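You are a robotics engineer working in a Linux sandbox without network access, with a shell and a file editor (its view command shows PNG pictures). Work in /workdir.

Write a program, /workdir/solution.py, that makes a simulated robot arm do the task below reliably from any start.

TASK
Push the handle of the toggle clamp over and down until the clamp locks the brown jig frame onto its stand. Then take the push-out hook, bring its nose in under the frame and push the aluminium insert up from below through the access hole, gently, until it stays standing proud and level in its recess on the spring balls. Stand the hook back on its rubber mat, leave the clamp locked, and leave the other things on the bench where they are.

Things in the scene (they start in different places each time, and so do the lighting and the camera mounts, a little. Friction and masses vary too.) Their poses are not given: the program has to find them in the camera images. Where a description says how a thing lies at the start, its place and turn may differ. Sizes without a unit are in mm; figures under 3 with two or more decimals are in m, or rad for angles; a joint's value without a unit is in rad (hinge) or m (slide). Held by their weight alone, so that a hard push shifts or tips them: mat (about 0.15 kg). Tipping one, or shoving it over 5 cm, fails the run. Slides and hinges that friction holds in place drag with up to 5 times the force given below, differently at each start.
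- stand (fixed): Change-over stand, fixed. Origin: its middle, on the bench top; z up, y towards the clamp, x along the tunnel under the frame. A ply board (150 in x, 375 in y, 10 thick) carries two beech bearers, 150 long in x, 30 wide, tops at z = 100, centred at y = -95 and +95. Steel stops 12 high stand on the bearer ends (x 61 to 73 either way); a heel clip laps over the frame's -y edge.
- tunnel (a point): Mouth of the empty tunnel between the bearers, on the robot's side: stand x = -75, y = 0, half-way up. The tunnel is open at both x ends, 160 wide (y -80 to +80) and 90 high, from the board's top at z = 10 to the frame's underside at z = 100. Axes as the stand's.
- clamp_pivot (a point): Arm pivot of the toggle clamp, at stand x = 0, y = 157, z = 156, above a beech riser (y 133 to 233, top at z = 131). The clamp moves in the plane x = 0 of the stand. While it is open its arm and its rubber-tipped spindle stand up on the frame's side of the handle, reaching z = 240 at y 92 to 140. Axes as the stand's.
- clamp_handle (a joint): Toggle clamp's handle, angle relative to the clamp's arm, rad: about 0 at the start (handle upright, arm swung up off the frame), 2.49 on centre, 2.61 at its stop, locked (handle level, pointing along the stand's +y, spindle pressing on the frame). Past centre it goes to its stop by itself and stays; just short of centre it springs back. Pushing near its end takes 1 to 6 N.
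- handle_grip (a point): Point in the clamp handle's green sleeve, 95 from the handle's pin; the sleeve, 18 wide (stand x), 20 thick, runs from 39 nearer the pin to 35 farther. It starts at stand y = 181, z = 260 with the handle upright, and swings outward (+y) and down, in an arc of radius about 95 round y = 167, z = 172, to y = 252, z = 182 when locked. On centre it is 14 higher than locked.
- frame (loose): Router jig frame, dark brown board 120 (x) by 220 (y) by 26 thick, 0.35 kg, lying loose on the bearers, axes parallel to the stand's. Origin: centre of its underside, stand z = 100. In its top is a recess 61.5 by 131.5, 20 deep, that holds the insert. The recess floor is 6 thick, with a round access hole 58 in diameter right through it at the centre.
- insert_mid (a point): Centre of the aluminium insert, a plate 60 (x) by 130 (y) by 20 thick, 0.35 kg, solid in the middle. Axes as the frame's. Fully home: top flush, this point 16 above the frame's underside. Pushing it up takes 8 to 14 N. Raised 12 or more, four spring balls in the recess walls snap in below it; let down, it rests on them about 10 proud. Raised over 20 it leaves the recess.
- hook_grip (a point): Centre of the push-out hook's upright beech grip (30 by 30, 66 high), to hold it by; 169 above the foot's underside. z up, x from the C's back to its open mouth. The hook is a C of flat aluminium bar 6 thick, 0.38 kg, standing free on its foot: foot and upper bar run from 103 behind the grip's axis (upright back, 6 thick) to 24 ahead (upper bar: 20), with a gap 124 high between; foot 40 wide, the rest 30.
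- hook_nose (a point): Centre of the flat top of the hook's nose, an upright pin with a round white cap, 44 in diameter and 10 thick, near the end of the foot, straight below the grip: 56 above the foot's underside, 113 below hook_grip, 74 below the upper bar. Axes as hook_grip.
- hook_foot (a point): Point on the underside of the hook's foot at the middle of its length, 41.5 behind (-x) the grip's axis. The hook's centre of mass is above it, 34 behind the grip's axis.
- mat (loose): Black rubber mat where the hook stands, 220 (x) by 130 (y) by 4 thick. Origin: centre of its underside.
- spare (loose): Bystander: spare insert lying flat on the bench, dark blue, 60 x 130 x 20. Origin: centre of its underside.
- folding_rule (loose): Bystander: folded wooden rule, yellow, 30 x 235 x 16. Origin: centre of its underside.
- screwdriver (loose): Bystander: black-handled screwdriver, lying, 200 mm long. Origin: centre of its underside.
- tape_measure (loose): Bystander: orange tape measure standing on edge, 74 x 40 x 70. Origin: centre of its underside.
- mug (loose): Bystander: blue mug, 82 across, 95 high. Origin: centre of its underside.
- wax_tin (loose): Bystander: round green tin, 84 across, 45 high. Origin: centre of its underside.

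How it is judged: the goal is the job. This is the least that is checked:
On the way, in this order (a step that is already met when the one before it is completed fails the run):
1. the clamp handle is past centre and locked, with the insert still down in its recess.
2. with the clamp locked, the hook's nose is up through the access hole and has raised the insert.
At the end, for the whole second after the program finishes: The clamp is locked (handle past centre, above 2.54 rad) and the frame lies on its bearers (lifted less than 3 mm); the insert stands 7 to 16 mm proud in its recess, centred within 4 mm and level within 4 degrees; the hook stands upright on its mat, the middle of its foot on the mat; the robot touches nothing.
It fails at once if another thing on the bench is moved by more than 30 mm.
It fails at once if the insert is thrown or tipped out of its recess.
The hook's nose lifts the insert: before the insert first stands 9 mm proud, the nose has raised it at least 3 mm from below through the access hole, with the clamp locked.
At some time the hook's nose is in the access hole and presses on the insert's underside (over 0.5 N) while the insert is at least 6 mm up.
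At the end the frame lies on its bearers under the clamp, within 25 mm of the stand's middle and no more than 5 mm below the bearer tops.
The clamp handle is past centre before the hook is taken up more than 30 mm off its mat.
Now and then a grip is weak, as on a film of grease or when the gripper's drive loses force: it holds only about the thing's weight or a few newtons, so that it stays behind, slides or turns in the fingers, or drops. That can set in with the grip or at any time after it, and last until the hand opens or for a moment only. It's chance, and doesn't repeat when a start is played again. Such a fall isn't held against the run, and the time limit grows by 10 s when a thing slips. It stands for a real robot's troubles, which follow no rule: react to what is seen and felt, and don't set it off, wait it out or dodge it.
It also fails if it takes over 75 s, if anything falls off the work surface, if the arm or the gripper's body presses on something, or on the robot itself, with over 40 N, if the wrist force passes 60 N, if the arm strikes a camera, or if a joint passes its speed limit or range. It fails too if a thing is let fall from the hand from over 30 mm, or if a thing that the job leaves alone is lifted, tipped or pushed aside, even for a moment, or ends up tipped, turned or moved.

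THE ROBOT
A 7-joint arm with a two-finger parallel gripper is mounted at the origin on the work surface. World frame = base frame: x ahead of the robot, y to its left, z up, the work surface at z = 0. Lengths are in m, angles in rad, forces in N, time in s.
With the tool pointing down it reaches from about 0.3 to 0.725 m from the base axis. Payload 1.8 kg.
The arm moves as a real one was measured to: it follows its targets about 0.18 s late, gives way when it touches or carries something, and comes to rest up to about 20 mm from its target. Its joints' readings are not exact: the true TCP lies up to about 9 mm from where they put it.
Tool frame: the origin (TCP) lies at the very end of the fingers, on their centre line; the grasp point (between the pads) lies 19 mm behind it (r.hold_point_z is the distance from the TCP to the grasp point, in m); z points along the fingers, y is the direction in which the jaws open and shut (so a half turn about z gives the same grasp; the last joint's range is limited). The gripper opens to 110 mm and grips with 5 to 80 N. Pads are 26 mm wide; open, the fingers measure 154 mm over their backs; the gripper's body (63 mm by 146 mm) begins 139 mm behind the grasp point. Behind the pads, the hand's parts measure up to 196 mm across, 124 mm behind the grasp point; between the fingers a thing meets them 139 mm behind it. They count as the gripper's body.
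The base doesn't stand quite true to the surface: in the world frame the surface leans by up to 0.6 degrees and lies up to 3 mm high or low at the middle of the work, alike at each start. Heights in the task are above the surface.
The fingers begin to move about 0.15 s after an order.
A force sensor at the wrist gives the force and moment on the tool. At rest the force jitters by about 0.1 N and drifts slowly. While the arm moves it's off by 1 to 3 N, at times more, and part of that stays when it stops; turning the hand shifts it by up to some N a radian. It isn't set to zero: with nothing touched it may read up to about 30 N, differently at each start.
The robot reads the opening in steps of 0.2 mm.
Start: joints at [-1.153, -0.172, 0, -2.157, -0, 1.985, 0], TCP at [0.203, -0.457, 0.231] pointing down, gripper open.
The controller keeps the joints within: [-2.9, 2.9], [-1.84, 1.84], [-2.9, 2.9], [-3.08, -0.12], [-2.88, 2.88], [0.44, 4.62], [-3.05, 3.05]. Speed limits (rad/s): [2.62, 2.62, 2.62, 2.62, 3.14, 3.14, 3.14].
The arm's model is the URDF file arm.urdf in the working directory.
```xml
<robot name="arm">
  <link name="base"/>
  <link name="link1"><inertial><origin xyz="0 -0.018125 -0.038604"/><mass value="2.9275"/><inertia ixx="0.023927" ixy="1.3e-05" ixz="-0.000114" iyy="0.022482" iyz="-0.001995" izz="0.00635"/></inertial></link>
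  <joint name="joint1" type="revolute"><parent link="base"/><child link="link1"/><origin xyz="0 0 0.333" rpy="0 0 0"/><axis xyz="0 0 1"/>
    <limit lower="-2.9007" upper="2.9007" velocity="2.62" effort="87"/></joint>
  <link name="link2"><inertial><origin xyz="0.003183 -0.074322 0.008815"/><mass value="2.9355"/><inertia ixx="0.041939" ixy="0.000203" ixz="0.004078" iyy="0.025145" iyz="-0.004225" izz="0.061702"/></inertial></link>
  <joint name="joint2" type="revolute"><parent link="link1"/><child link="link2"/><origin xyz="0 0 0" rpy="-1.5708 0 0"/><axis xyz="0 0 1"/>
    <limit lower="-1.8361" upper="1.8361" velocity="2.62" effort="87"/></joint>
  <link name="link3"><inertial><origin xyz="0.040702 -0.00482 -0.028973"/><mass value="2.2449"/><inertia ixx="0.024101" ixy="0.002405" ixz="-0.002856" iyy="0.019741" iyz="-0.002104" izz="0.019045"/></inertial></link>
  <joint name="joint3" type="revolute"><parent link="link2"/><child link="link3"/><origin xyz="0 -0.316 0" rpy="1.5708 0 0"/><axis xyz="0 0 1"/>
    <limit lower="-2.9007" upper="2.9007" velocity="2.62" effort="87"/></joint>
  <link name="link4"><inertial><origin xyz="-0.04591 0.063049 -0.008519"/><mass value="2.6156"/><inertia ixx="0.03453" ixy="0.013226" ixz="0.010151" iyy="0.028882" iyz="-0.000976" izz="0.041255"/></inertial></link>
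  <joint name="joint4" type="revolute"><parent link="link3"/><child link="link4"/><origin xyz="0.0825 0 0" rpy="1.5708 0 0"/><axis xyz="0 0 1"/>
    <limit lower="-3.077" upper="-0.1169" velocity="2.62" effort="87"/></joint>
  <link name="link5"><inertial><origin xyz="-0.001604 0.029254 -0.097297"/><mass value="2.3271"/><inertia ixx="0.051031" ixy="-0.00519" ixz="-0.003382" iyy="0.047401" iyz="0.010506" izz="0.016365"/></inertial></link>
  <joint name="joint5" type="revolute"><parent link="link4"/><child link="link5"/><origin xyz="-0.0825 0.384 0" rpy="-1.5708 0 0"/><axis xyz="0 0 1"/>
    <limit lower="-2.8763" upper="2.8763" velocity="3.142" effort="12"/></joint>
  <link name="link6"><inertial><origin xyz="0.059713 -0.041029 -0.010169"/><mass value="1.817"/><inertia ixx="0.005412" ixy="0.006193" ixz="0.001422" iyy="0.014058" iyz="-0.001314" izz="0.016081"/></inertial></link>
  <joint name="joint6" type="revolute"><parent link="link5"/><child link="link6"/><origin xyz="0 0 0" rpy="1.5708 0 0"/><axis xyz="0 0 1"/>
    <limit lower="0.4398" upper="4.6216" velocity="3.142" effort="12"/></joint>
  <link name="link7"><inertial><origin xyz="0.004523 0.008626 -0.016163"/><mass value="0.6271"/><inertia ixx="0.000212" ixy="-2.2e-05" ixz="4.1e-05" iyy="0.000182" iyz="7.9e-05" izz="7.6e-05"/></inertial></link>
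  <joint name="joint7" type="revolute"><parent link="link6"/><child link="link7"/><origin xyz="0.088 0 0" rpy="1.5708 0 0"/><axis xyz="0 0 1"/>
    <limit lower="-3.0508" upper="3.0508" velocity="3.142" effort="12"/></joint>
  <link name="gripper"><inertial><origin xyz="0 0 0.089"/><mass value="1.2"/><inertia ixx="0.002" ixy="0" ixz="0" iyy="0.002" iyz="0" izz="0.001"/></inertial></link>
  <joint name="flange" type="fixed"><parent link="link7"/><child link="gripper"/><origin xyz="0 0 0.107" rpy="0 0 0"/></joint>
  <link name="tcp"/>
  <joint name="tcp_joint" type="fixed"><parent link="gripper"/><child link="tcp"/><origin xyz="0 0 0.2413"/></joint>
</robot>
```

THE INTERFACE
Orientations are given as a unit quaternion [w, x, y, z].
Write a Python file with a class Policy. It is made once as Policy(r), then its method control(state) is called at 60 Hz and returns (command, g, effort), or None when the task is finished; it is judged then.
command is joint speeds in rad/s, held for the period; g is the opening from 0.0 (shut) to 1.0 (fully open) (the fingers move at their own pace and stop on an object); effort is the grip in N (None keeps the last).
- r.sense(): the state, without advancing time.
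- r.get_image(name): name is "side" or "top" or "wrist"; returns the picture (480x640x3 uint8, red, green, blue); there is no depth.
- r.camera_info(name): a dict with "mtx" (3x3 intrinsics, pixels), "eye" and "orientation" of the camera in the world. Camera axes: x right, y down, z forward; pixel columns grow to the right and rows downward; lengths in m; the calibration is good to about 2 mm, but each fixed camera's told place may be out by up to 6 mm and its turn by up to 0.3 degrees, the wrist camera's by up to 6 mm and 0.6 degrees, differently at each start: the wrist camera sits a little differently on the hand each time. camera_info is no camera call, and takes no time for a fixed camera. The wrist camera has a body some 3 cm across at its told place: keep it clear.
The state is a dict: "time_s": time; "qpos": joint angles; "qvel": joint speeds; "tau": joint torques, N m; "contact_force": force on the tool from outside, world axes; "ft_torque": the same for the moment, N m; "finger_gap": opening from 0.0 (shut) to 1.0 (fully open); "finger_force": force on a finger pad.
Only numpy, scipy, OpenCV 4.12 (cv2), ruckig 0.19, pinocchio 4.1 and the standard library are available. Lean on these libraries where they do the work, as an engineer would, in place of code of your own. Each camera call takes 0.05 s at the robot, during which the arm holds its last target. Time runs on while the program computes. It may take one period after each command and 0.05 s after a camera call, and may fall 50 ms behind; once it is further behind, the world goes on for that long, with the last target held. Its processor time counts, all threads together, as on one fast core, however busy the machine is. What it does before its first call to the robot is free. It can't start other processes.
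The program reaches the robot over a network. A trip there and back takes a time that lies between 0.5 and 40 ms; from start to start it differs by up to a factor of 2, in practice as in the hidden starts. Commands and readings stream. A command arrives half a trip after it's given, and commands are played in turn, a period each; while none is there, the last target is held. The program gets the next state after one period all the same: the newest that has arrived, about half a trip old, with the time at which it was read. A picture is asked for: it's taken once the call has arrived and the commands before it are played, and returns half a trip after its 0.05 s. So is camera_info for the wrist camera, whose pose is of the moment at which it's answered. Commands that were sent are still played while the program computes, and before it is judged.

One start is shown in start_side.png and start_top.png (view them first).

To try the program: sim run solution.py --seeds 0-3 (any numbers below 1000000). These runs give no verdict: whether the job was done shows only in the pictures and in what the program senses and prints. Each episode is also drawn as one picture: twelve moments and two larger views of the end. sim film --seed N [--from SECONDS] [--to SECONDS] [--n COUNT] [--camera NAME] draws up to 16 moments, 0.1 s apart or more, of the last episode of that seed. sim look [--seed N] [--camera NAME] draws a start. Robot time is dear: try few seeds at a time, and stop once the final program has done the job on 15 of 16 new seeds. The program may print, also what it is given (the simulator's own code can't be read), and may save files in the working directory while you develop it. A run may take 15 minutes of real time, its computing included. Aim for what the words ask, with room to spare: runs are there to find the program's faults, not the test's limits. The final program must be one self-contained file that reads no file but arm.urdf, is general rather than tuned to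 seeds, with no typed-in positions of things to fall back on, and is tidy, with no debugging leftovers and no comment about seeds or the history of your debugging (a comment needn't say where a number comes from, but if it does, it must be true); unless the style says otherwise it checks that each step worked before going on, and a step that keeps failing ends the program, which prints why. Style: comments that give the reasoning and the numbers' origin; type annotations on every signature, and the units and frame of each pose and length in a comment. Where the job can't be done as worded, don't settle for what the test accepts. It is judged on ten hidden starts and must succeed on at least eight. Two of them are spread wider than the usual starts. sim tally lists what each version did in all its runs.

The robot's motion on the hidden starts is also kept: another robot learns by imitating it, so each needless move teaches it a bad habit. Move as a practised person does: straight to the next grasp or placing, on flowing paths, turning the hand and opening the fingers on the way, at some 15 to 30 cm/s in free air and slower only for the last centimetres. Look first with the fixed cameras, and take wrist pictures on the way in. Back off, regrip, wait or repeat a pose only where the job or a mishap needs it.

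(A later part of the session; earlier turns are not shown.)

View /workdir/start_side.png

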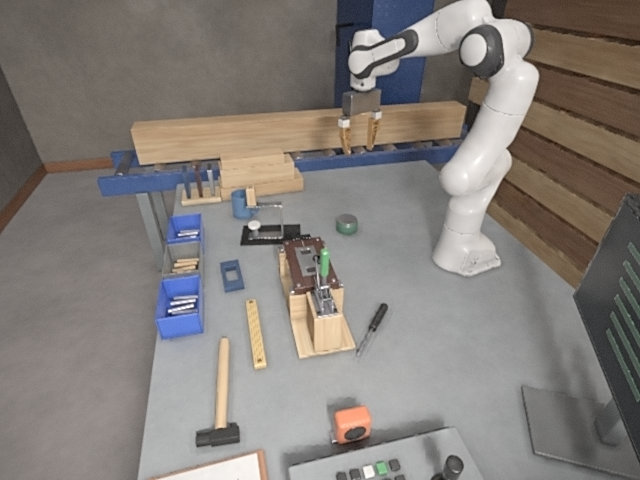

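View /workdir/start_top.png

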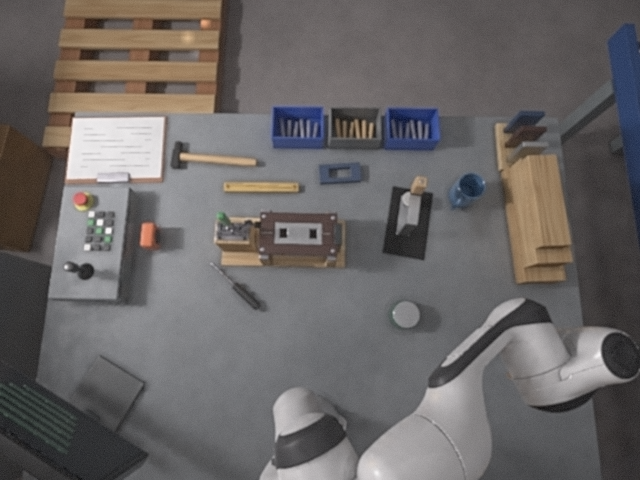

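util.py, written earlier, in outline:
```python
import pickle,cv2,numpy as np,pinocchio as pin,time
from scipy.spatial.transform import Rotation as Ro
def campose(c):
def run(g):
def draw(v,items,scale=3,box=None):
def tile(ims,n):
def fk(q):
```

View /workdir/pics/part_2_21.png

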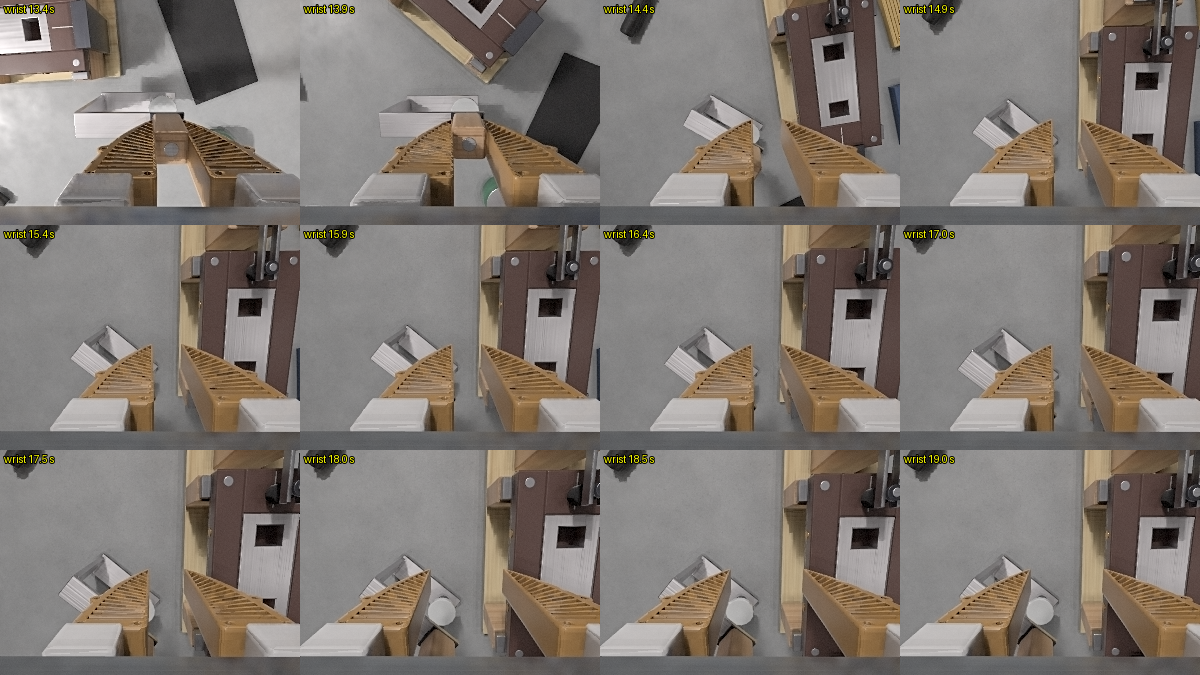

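```bash
cd /workdir && sim run solution.py --seeds 1000-1003; sim tally | tail -1
```

```text
seed 1000: ran (25.8 s, 0.72 s of it while the program computed)
  peaks (forces smoothed over 0.04 s; joint_speed as a share of its limit): {'wrist_N': 9.9, 'joint_speed': 0.43}
  printed:
    Done: the clamp is locked, the insert stands proud, the hook is on its mat.
seed 1001: ran (22.98 s, 0.76 s of it while the program computed)
  peaks (forces smoothed over 0.04 s; joint_speed as a share of its limit): {'wrist_N': 8.53, 'joint_speed': 0.42}
  printed:
    Done: the clamp is locked, the insert stands proud, the hook is on its mat.
seed 1002: ran (22.97 s, 0.75 s of it while the program computed)
  peaks (forces smoothed over 0.04 s; joint_speed as a share of its limit): {'wrist_N': 9.49, 'joint_speed': 0.3}
  printed:
    Done: the clamp is locked, the insert stands proud, the hook is on its mat.
seed 1003: ran (20.89 s, 0.83 s of it while the program computed)
  peaks (forces smoothed over 0.04 s; joint_speed as a share of its limit): {'wrist_N': 9.41, 'joint_speed': 0.36}
  printed:
    Done: the clamp is locked, the insert stands proud, the hook is on its mat.
seed 1000 drawn, picture: /workdir/pics/film_57_1000.png
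seed 1001 drawn, picture: /workdir/pics/film_57_1001.png
seed 1002 drawn, picture: /workdir/pics/film_57_1002.png
seed 1003 drawn, picture: /workdir/pics/film_57_1003.png
4 run
version 18, solution.py as it stands: 4 runs, on seeds 1000-1003; peak wrist force 10 N, highest fall 0 mm, largest shift of a thing to be left alone 0 mm
```

```bash
cd /workdir && cat > ends.py <<'EOF'
import sys,glob,cv2,numpy as np
from util import tile
ims=[]
for s in sys.argv[1:]:
    f=max(glob.glob(f'pics/film_*_{s}.png'),key=lambda n:int(n.split('_')[1]));im=cv2.imread(f)
    a=cv2.resize(im[675:,:600],(400,300));b=cv2.resize(im[675+90:675+315,600+150:600+500],(467,300),interpolation=cv2.INTER_CUBIC)
    o=np.hstack([a,b]);cv2.putText(o,s,(5,290),0,.8,(0,255,255),2);ims.append(o)
cv2.imwrite('m0.png',tile(ims,2))
EOF
python3 ends.py 1000 1001 1002 1003; sim film --seed 1000 --from 15 --to 21.5 --n 12 --camera wrist
```

View /workdir/m0.png

```text
picture: /workdir/pics/part_3_1000.png
```

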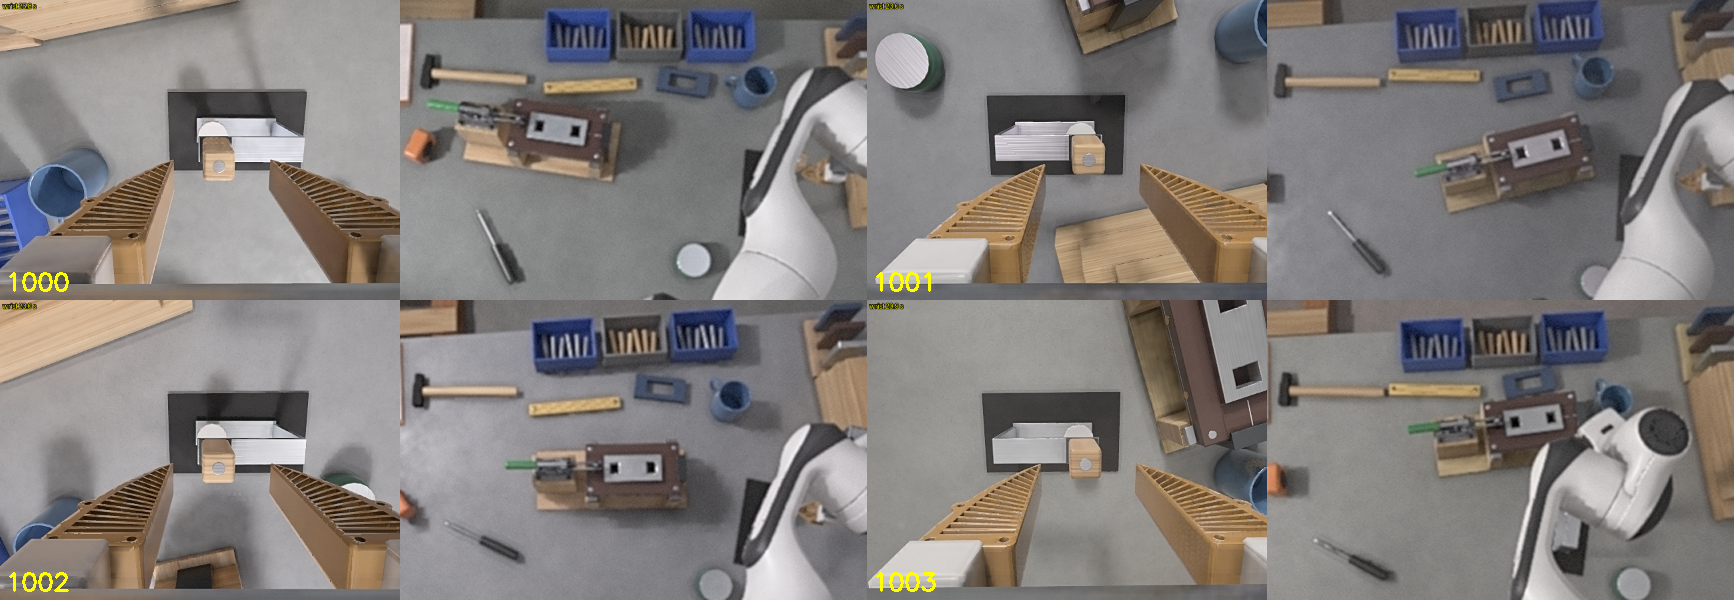

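```bash
cd /workdir && sim run solution.py --seeds 1004-1009 | grep -v drawn; sim tally | tail -1; python3 ends.py 1004 1005 1006 1007 1008 1009
```

View /workdir/m0.png

```text
seed 1004: ran (23.31 s, 1.01 s of it while the program computed)
  peaks (forces smoothed over 0.04 s; joint_speed as a share of its limit): {'wrist_N': 8.66, 'joint_speed': 0.47}
  printed:
    Done: the clamp is locked, the insert stands proud, the hook is on its mat.
seed 1005: ran (22.76 s, 0.71 s of it while the program computed)
  peaks (forces smoothed over 0.04 s; joint_speed as a share of its limit): {'wrist_N': 10.02, 'joint_speed': 0.31}
  printed:
    Done: the clamp is locked, the insert stands proud, the hook is on its mat.
seed 1006: ran (24.03 s, 0.85 s of it while the program computed)
  peaks (forces smoothed over 0.04 s; joint_speed as a share of its limit): {'wrist_N': 8.33, 'joint_speed': 0.41}
  printed:
    Done: the clamp is locked, the insert stands proud, the hook is on its mat.
seed 1007: ran (23.14 s, 0.96 s of it while the program computed)
  peaks (forces smoothed over 0.04 s; joint_speed as a share of its limit): {'wrist_N': 9.37, 'joint_speed': 0.57}
  printed:
    Done: the clamp is locked, the insert stands proud, the hook is on its mat.
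seed 1008: ran (24.59 s, 0.77 s of it while the program computed)
  peaks (forces smoothed over 0.04 s; joint_speed as a share of its limit): {'wrist_N': 9.31, 'joint_speed': 0.34}
  printed:
    Done: the clamp is locked, the insert stands proud, the hook is on its mat.
seed 1009: ran (25.09 s, 0.67 s of it while the program computed)
  peaks (forces smoothed over 0.04 s; joint_speed as a share of its limit): {'wrist_N': 9.35, 'joint_speed': 0.52}
  printed:
    Done: the clamp is locked, the insert stands proud, the hook is on its mat.
6 run
version 18, solution.py as it stands: 10 runs, on seeds 1000-1009; peak wrist force 10 N, highest fall 0 mm, largest shift of a thing to be left alone 0 mm
```

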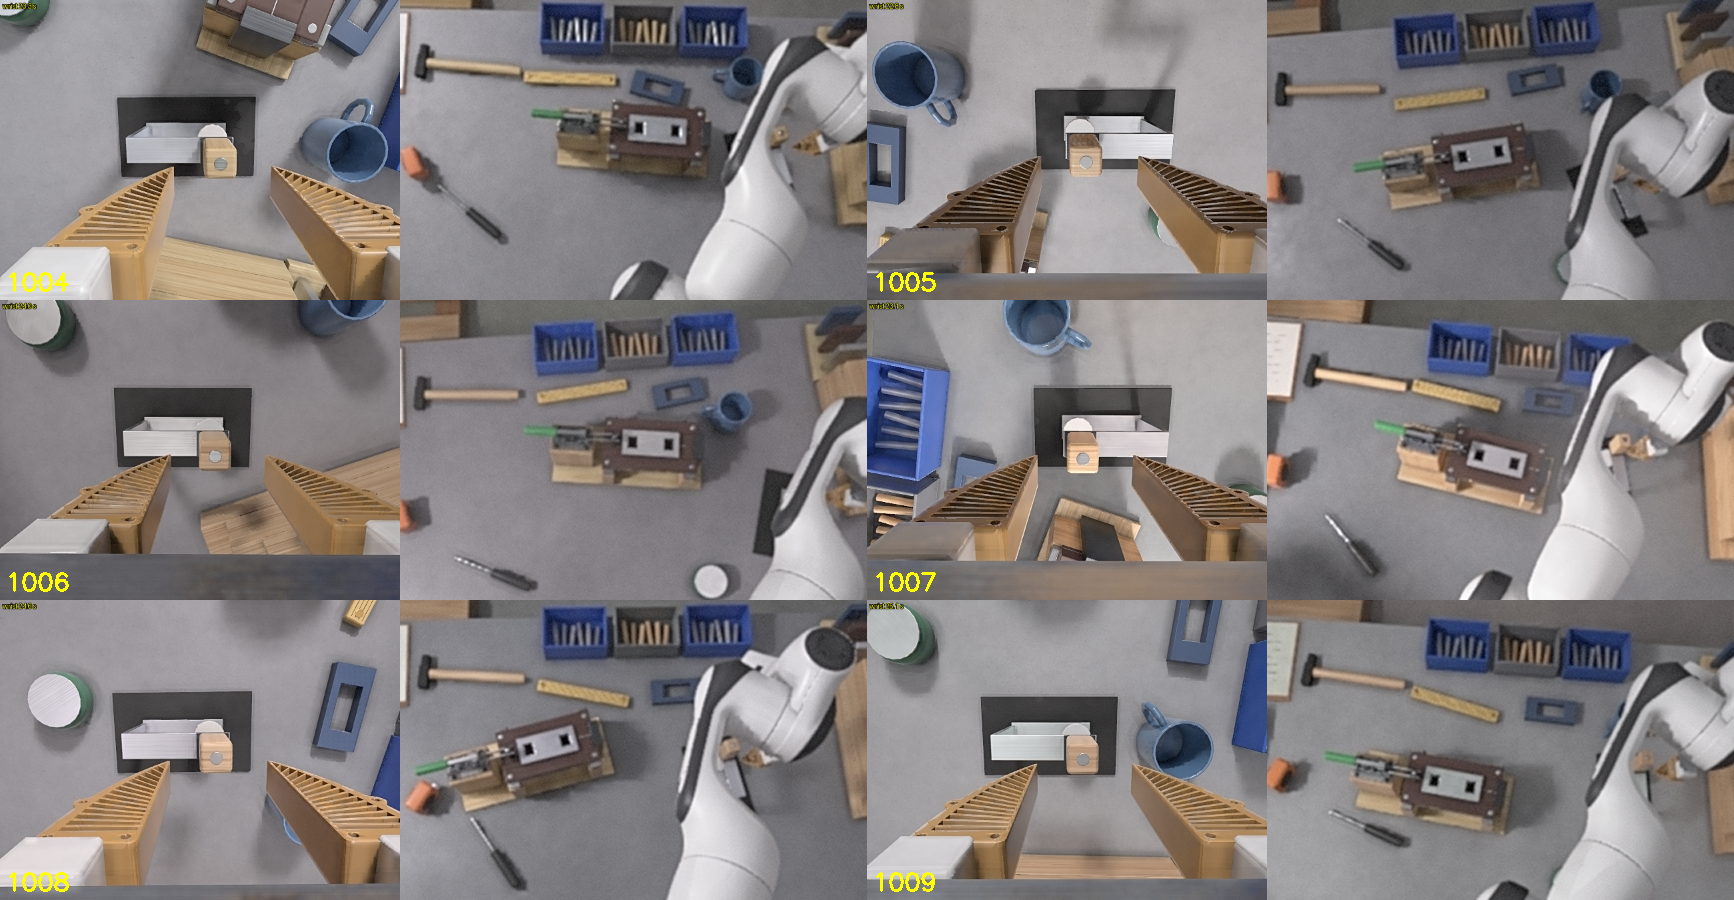

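```bash
cd /workdir && diff bak14.py solution.py | grep '^>' | cut -c3-
```

View /workdir/pics/part_3_1000.png

```text
  lane   the stand frame, turned about z so that x runs along the hook's way in
BEECH, BROWN, DARK, LIGHT, PALE, BLUE, GREEN = range(7)
    """How much each pixel has of each named colour, 0 to 1, whatever the light: (7, rows, columns)."""
             np.minimum((0.95 - level) / 0.5, (0.12 - tint) / 0.04),  # glare can turn black to grey
             (level - 0.5) / 0.4,
def colour_plan(view: View, colours: Sequence[int], z: float) -> tuple[Array, Array, Array]:
    """World x and y (m) of a 5 mm grid over the bench, and the colours' cue there at height z (m)."""
    return x, y, cv2.remap(colour_cues(view.smooth)[list(colours)].max(0), uv, None, cv2.INTER_LINEAR)
    x, y, cue = colour_plan(view, [colour], z)
    cues, fits, merits = colour_cues(view.smooth), [], []
    while len(fits) < 4 and max(merits, default=0.0) < 0.4:  # wrong patches stay under 0.3
        guess = search([view], shape, turns(upright(centre), 88, 4), 0.08, 0.004)
        # Other dark things have straight edges too, so the colours have to match as well.
        u, v = np.clip(view.project(apply(fits[-1].pose, shape.spots)), 0, (639, 479)).astype(int).T
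        match = cues[shape.colours, v, u]
        shares = [match[shape.colours == c].mean() for c in set(shape.colours)]
        merits.append(fits[-1].support * np.prod(shares))
    return fits[int(np.argmax(merits))]
def jig_shape() -> Shape:
    """The frame with the insert fully home, its two windows included, in the stand frame."""
    shape = frame_shape().rectangle((-30, 30), (-65, 65), 126, 4)
FRAME, JIG = frame_shape(), jig_shape()
MAT.paint(LIGHT, range(-100, 101, 25), (-78, 78), [0]).paint(LIGHT, (-123, 123), range(-60, 61, 15), [0])
LID = Shape().circle(0, 0, 45, 39, 64)  # the wax tin's is grey like the bench: only its outline tells it
def find_clutter(view: View, stand: Array, mat: Array) -> Array:
    """Points (m, stand frame) of the things that lie before the tunnel; stand and mat: world poses."""
    x, y, dark = colour_plan(view, [DARK], 0.02)
    # Dark things count if they're under 45 mm wide, like the screwdriver's handle; wider, it's a shadow.
    narrow = cv2.morphologyEx(dark, cv2.MORPH_TOPHAT, np.ones((9, 9), np.uint8))
    coloured = colour_plan(view, [BEECH, BLUE], 0.02)[2]
    found = (cv2.blur(narrow, (3, 3)) > 0.25) | (cv2.blur(coloured, (3, 3)) > 0.6)
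    points = np.c_[x[found], y[found], np.zeros(found.sum())]
    # The mat is no obstacle, and the hook will have left it.
    points = points[(np.abs(apply(np.linalg.inv(mat), points)[:, :2]) > (0.125, 0.08)).any(1)]
    points = points[apply(np.linalg.inv(stand), points)[:, 0] < -0.135]  # not the stand or its shadow
    guess = search([view], LID, [stand @ upright((-0.24, 0, 0))], 0.1, 0.003)
    tin = refine(view, LID, guess, ON_BENCH, NARROW)
    if tin.support > GOOD_SUPPORT:
        points = np.vstack([points, apply(tin.pose, Shape().circle(0, 0, 0, 42, 64).points)])
    return apply(np.linalg.inv(stand), points)


def insert_rise(before: View, after: View, stand: Array) -> Array:
    """How far (m) each half of the insert has risen between two slanting views; stand: world pose.

    Its bevelled edges look different in every light, so its brushed top is matched instead.
    """
    top = np.array(list(product(np.arange(-26, 26.1, 0.5), range(-60, 61, 3), [126]))) * MM
    rises = np.arange(-4, 22) * MM
    samples, seen = [], np.ones(len(top), bool)
    for view, lifts in ((before, np.zeros(1)), (after, rises)):
        frame = refine(view, FRAME, stand, SAME_HEIGHT).pose
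        points = apply(frame, top) + lifts[:, None, None] * frame[:3, 2]
        uv = view.project(points).astype(np.float32)
        samples.append(cv2.remap(view.smooth[..., 1], uv, None, cv2.INTER_LINEAR))
        seen &= view.sees(points[0]) & view.sees(points[-1])
    # Where the hand hides one end, the halves are those of the part in view.
    halves = [seen & (side * (top[:, 1] - np.median(top[seen, 1])) > 0) for side in (-1, 1)]
    return np.array([rises[np.corrcoef(np.vstack(samples)[:, half])[0, 1:].argmax()] for half in halves])
        self.paused = 0.0        # s by which the plan's clock has been stopped, all told
        # The time lost on a picture is made up over a few periods; a longer pause stops the clock.
        lost = self.state["time_s"] - self.paused - self.clock - PERIOD
        if lost > 0.25:
            self.paused, lost = self.paused + lost, 0.0
        now = self.state["time_s"] - self.paused
        self.clock += PERIOD + np.clip(0.25 * lost, 0.0, PERIOD)
def plan_lane(clutter: Array) -> tuple[float, float]:
    """The straightest way in to the access hole that clears the clutter (m, stand frame) by 20 mm, or
    else the clearest. Returns its turn (rad) from the stand's x, and its mouth's x (m, lane frame)."""
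    points = np.vstack([clutter, [(-0.075, -0.08, 0.0), (-0.075, 0.08, 0.0)]])  # and the bearers' corners
    lanes = []
    for turn in sorted(np.arange(-30, 31, 3) * DEG, key=abs):
        # With the nose at the mouth, the foot's leading corner is 26 mm short of the frame.
        mouth = -0.024 - (0.086 + 0.02 * abs(np.sin(turn))) / np.cos(turn)
        x, y, _ = apply(upright((0, 0, 0), -turn), points).T
        room = np.maximum(mouth - 0.103 - x, np.abs(y) - 0.022).min()  # behind the heel, beside the cap
        lanes.append((min(room, 0.02), turn, mouth))
    return max(lanes, key=lambda lane: lane[0])[1:]


        self.home_view: Optional[View] = None          # the insert at home, seen from the lane's mouth
        x, y, blue = colour_plan(top, [BLUE], 0.09)
        self.lane_turn, self.mouth = plan_lane(find_clutter(top, self.stand, self.mat))
            view = self.wrist_view() if self.held is None else self.check_hold()
        """Measure the hook in the fingers. Returns the picture, with the hook as a blocker."""
        return view.behind(HOOK, fit.pose)
    def sight_stand(self, view: View, reach: float, sigma: Sequence[float]) -> Step:
        """Update the stand's world pose, looking within reach (m) of the last."""
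    def lane(self) -> Array:
        """World pose of the lane frame."""
        return self.stand @ upright((0, 0, 0), self.lane_turn)

        local = relative(self.lane(), hook)
        return self.mouth - 0.05 < x < 0.07 and abs(y) < 0.05 and z < 0.1 and abs(yaw_of(local)) < 35 * DEG
        """The hand pose that puts the nose at (x, 0, z) (m, lane frame), facing along the lane."""
        return self.hand_for(self.lane() @ upright(np.array([x, 0.0, z]) - NOSE))
            yield from self.carry(self.nose_at(self.mouth, LANE_Z))
        if relative(self.lane(), self.hook_now())[0, 3] < self.mouth + 0.025 or self.home_view is None:
            arm.move(self.nose_at(self.mouth, LANE_Z), least=0.9)
            yield from self.guard(0.4)
            view = self.check_hold()
            self.home_view = self.home_view or view
            yield from self.sight_stand(view, 0.016, LEVEL)
            arm.move(self.nose_at(self.mouth, LANE_Z))
            yield from self.sight_stand(view, 0.008, SAME_HEIGHT)
            rise = insert_rise(self.home_view, view, self.stand)
            # On the balls, about 10 mm proud, it reads 6 to 10; 4 mm between the halves is some 4 degrees.
            if rise.min() > 0.0045 and rise.max() < 0.016 and np.ptp(rise) < 0.0045:
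            print(f"The insert's halves stand {rise[0] / MM:.0f} and {rise[1] / MM:.0f} mm proud.")
        yield from self.put_back()
        yield from self.leave_hook()
        raise Failure("the insert doesn't stay up and level")
        if relative(self.lane(), tool_pose(arm.path.goal) @ self.held)[0, 3] < self.mouth + 0.01:
        arm.move(self.nose_at(self.mouth, LANE_Z), speed=0.2)
            before = np.linalg.inv(self.held)[2, 3]  # the TCP's height in the hook frame
            after = np.linalg.inv(self.held)[2, 3]
            # Still upright, and with at least 40 mm of the grip between the pads, it can do the job,
            # unless it has slid in spite of full force: then it will slide on.
            sound = seen and after < GRASP_Z + 0.015 and tilt_of(self.hook_now()) < 4 * DEG
            self.firm = sound and self.squeezing() and (isinstance(slip, ForceLoss) or after < before + 0.003)

        def match(angles: Sequence[int]) -> Fit:
            """The best fit, starting from these turns (degrees)."""
            swung = [tool @ pads @ turned((0, a * DEG, 0)) @ relative(pads, self.held) for a in angles]
            poses = [pose @ upright((0, 0, -slide)) for pose in swung for slide in np.arange(-10, 56, 5) * MM]
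            return refine(view, HOOK, search([view], HOOK, poses, 0.024, 0.002, 2), ANY_TILT)

        # Seen from above, a turn looks much like a shift, so it's believed only if it fits clearly better.
        fit = match([0])
        if fit.support < 0.7:
            other = match(range(-30, 31, 5))
            fit = other if other.support > fit.support + 0.1 else fit
        local = relative(self.lane(), hook)
            x = max(local[0, 3], -0.02) if inside else min(local[0, 3], self.mouth)
            place = self.lane() @ upright((x, local[1, 3], BOARD_TOP if inside else 0.0), yaw_of(local))
            places = [self.mat_place(yaw_of(hook)), self.lane() @ upright((self.mouth, 0, 0))]
            sections = (0.013, 0.035, 0.0), (0.02, 0.06, -0.08), (0.035, 0.075, -0.145), (0.085, 0.075, -0.22)
            corners = apply(tool_pose(grasp), [(x * u, y * v, z) for x, y, z in sections
                                               for u, v in product((-1, 0, 1), repeat=2)])
```

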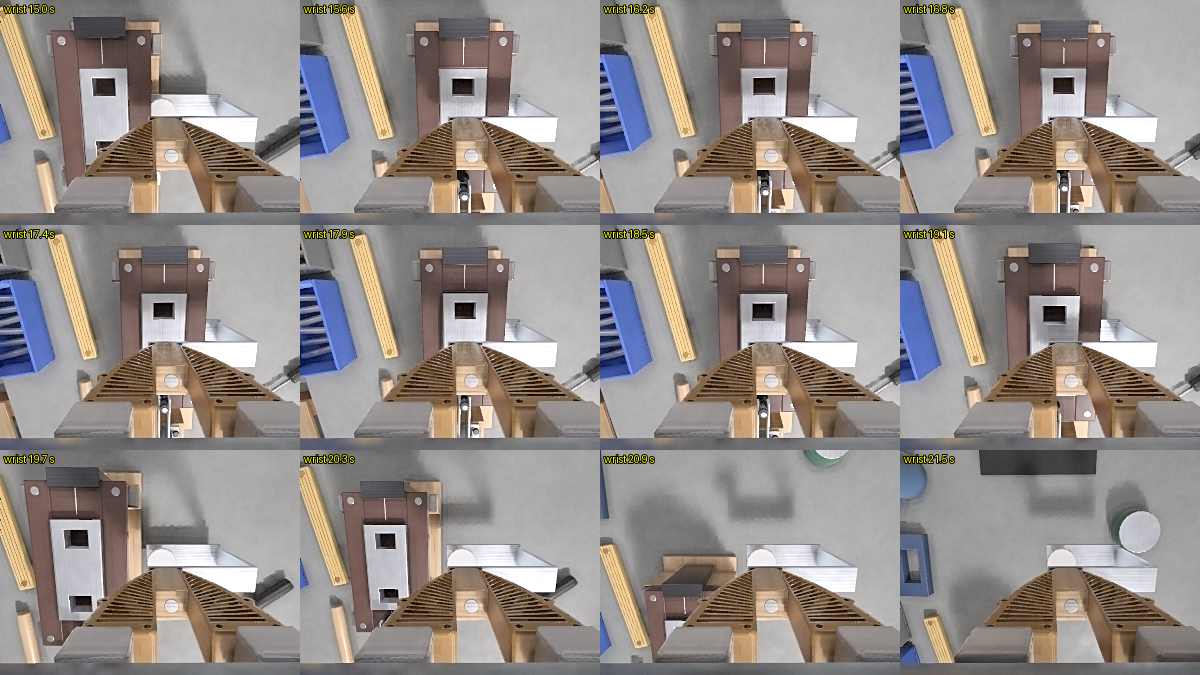

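```bash
cd /workdir && sim run solution.py --seeds 1010-1015 | grep -v drawn; sim tally | tail -6; python3 ends.py 1010 1011 1012 1013 1014 1015
```

View /workdir/m0.png

```text
seed 1010: ran (24.37 s, 0.9 s of it while the program computed)
  peaks (forces smoothed over 0.04 s; joint_speed as a share of its limit): {'wrist_N': 9.8, 'joint_speed': 0.38}
  printed:
    Done: the clamp is locked, the insert stands proud, the hook is on its mat.
seed 1011: ran (23.91 s, 0.79 s of it while the program computed)
  peaks (forces smoothed over 0.04 s; joint_speed as a share of its limit): {'wrist_N': 8.88, 'joint_speed': 0.36}
  printed:
    Done: the clamp is locked, the insert stands proud, the hook is on its mat.
seed 1012: ran (24.08 s, 0.81 s of it while the program computed)
  peaks (forces smoothed over 0.04 s; joint_speed as a share of its limit): {'wrist_N': 8.55, 'joint_speed': 0.51}
  printed:
    Recovering: the grip has lost its force.
    Done: the clamp is locked, the insert stands proud, the hook is on its mat.
seed 1013: ran (22.88 s, 0.78 s of it while the program computed)
  peaks (forces smoothed over 0.04 s; joint_speed as a share of its limit): {'wrist_N': 10.23, 'joint_speed': 0.52}
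  printed:
    Done: the clamp is locked, the insert stands proud, the hook is on its mat.
seed 1014: ran (25.66 s, 0.69 s of it while the program computed)
  peaks (forces smoothed over 0.04 s; joint_speed as a share of its limit): {'wrist_N': 8.79, 'joint_speed': 0.43}
  printed:
    Done: the clamp is locked, the insert stands proud, the hook is on its mat.
seed 1015: ran (25.03 s, 0.77 s of it while the program computed)
  peaks (forces smoothed over 0.04 s; joint_speed as a share of its limit): {'wrist_N': 9.38, 'joint_speed': 0.44}
  printed:
    Done: the clamp is locked, the insert stands proud, the hook is on its mat.
6 run
version 13, dev.py: 2 runs, on seeds 12; peak wrist force 10 N, highest fall 10 mm, largest shift of a thing to be left alone 0 mm
version 14, dev.py: 6 runs, on seeds 104,107-108,113-114,119; peak wrist force 21 N, highest fall 10 mm, largest shift of a thing to be left alone 12 mm
version 15, dev.py: 2 runs, on seeds 114,118; peak wrist force 10 N, highest fall 0 mm, largest shift of a thing to be left alone 0 mm
version 16, dev.py: 1 runs, on seeds 21; peak wrist force 10 N, highest fall 28 mm, largest shift of a thing to be left alone 0 mm
version 17, dev.py: 1 runs, on seeds 22; peak wrist force 10 N, highest fall 0 mm, largest shift of a thing to be left alone 0 mm
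version 18, solution.py as it stands: 16 runs, on seeds 1000-1015; peak wrist force 10 N, highest fall 0 mm, largest shift of a thing to be left alone 0 mm
```

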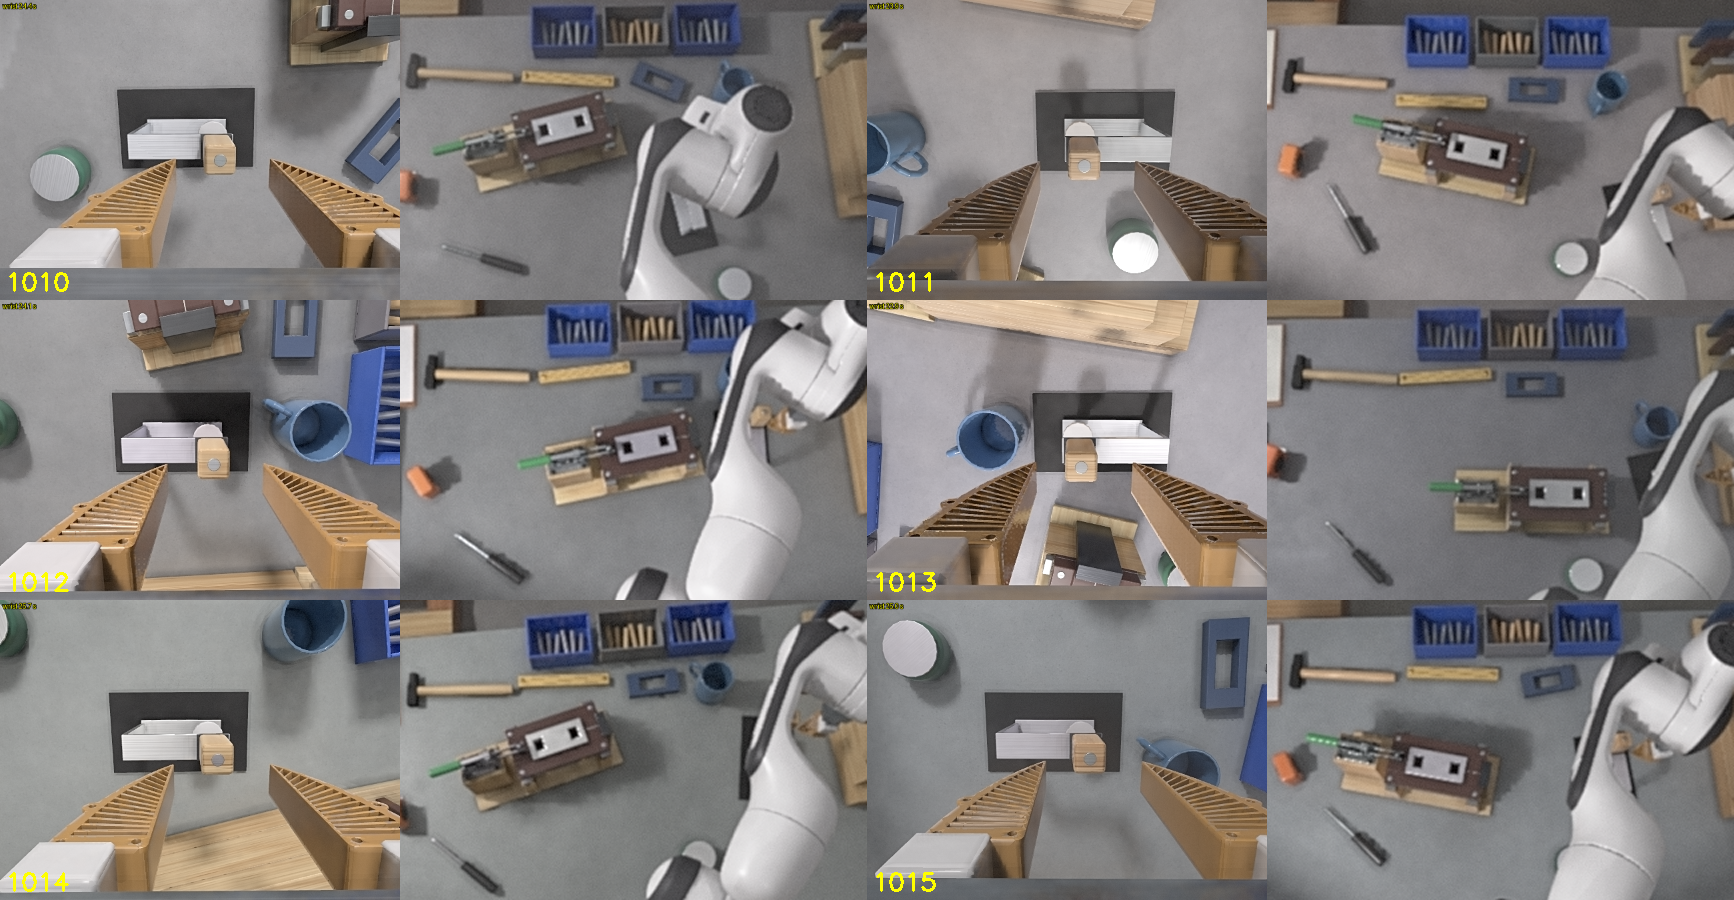

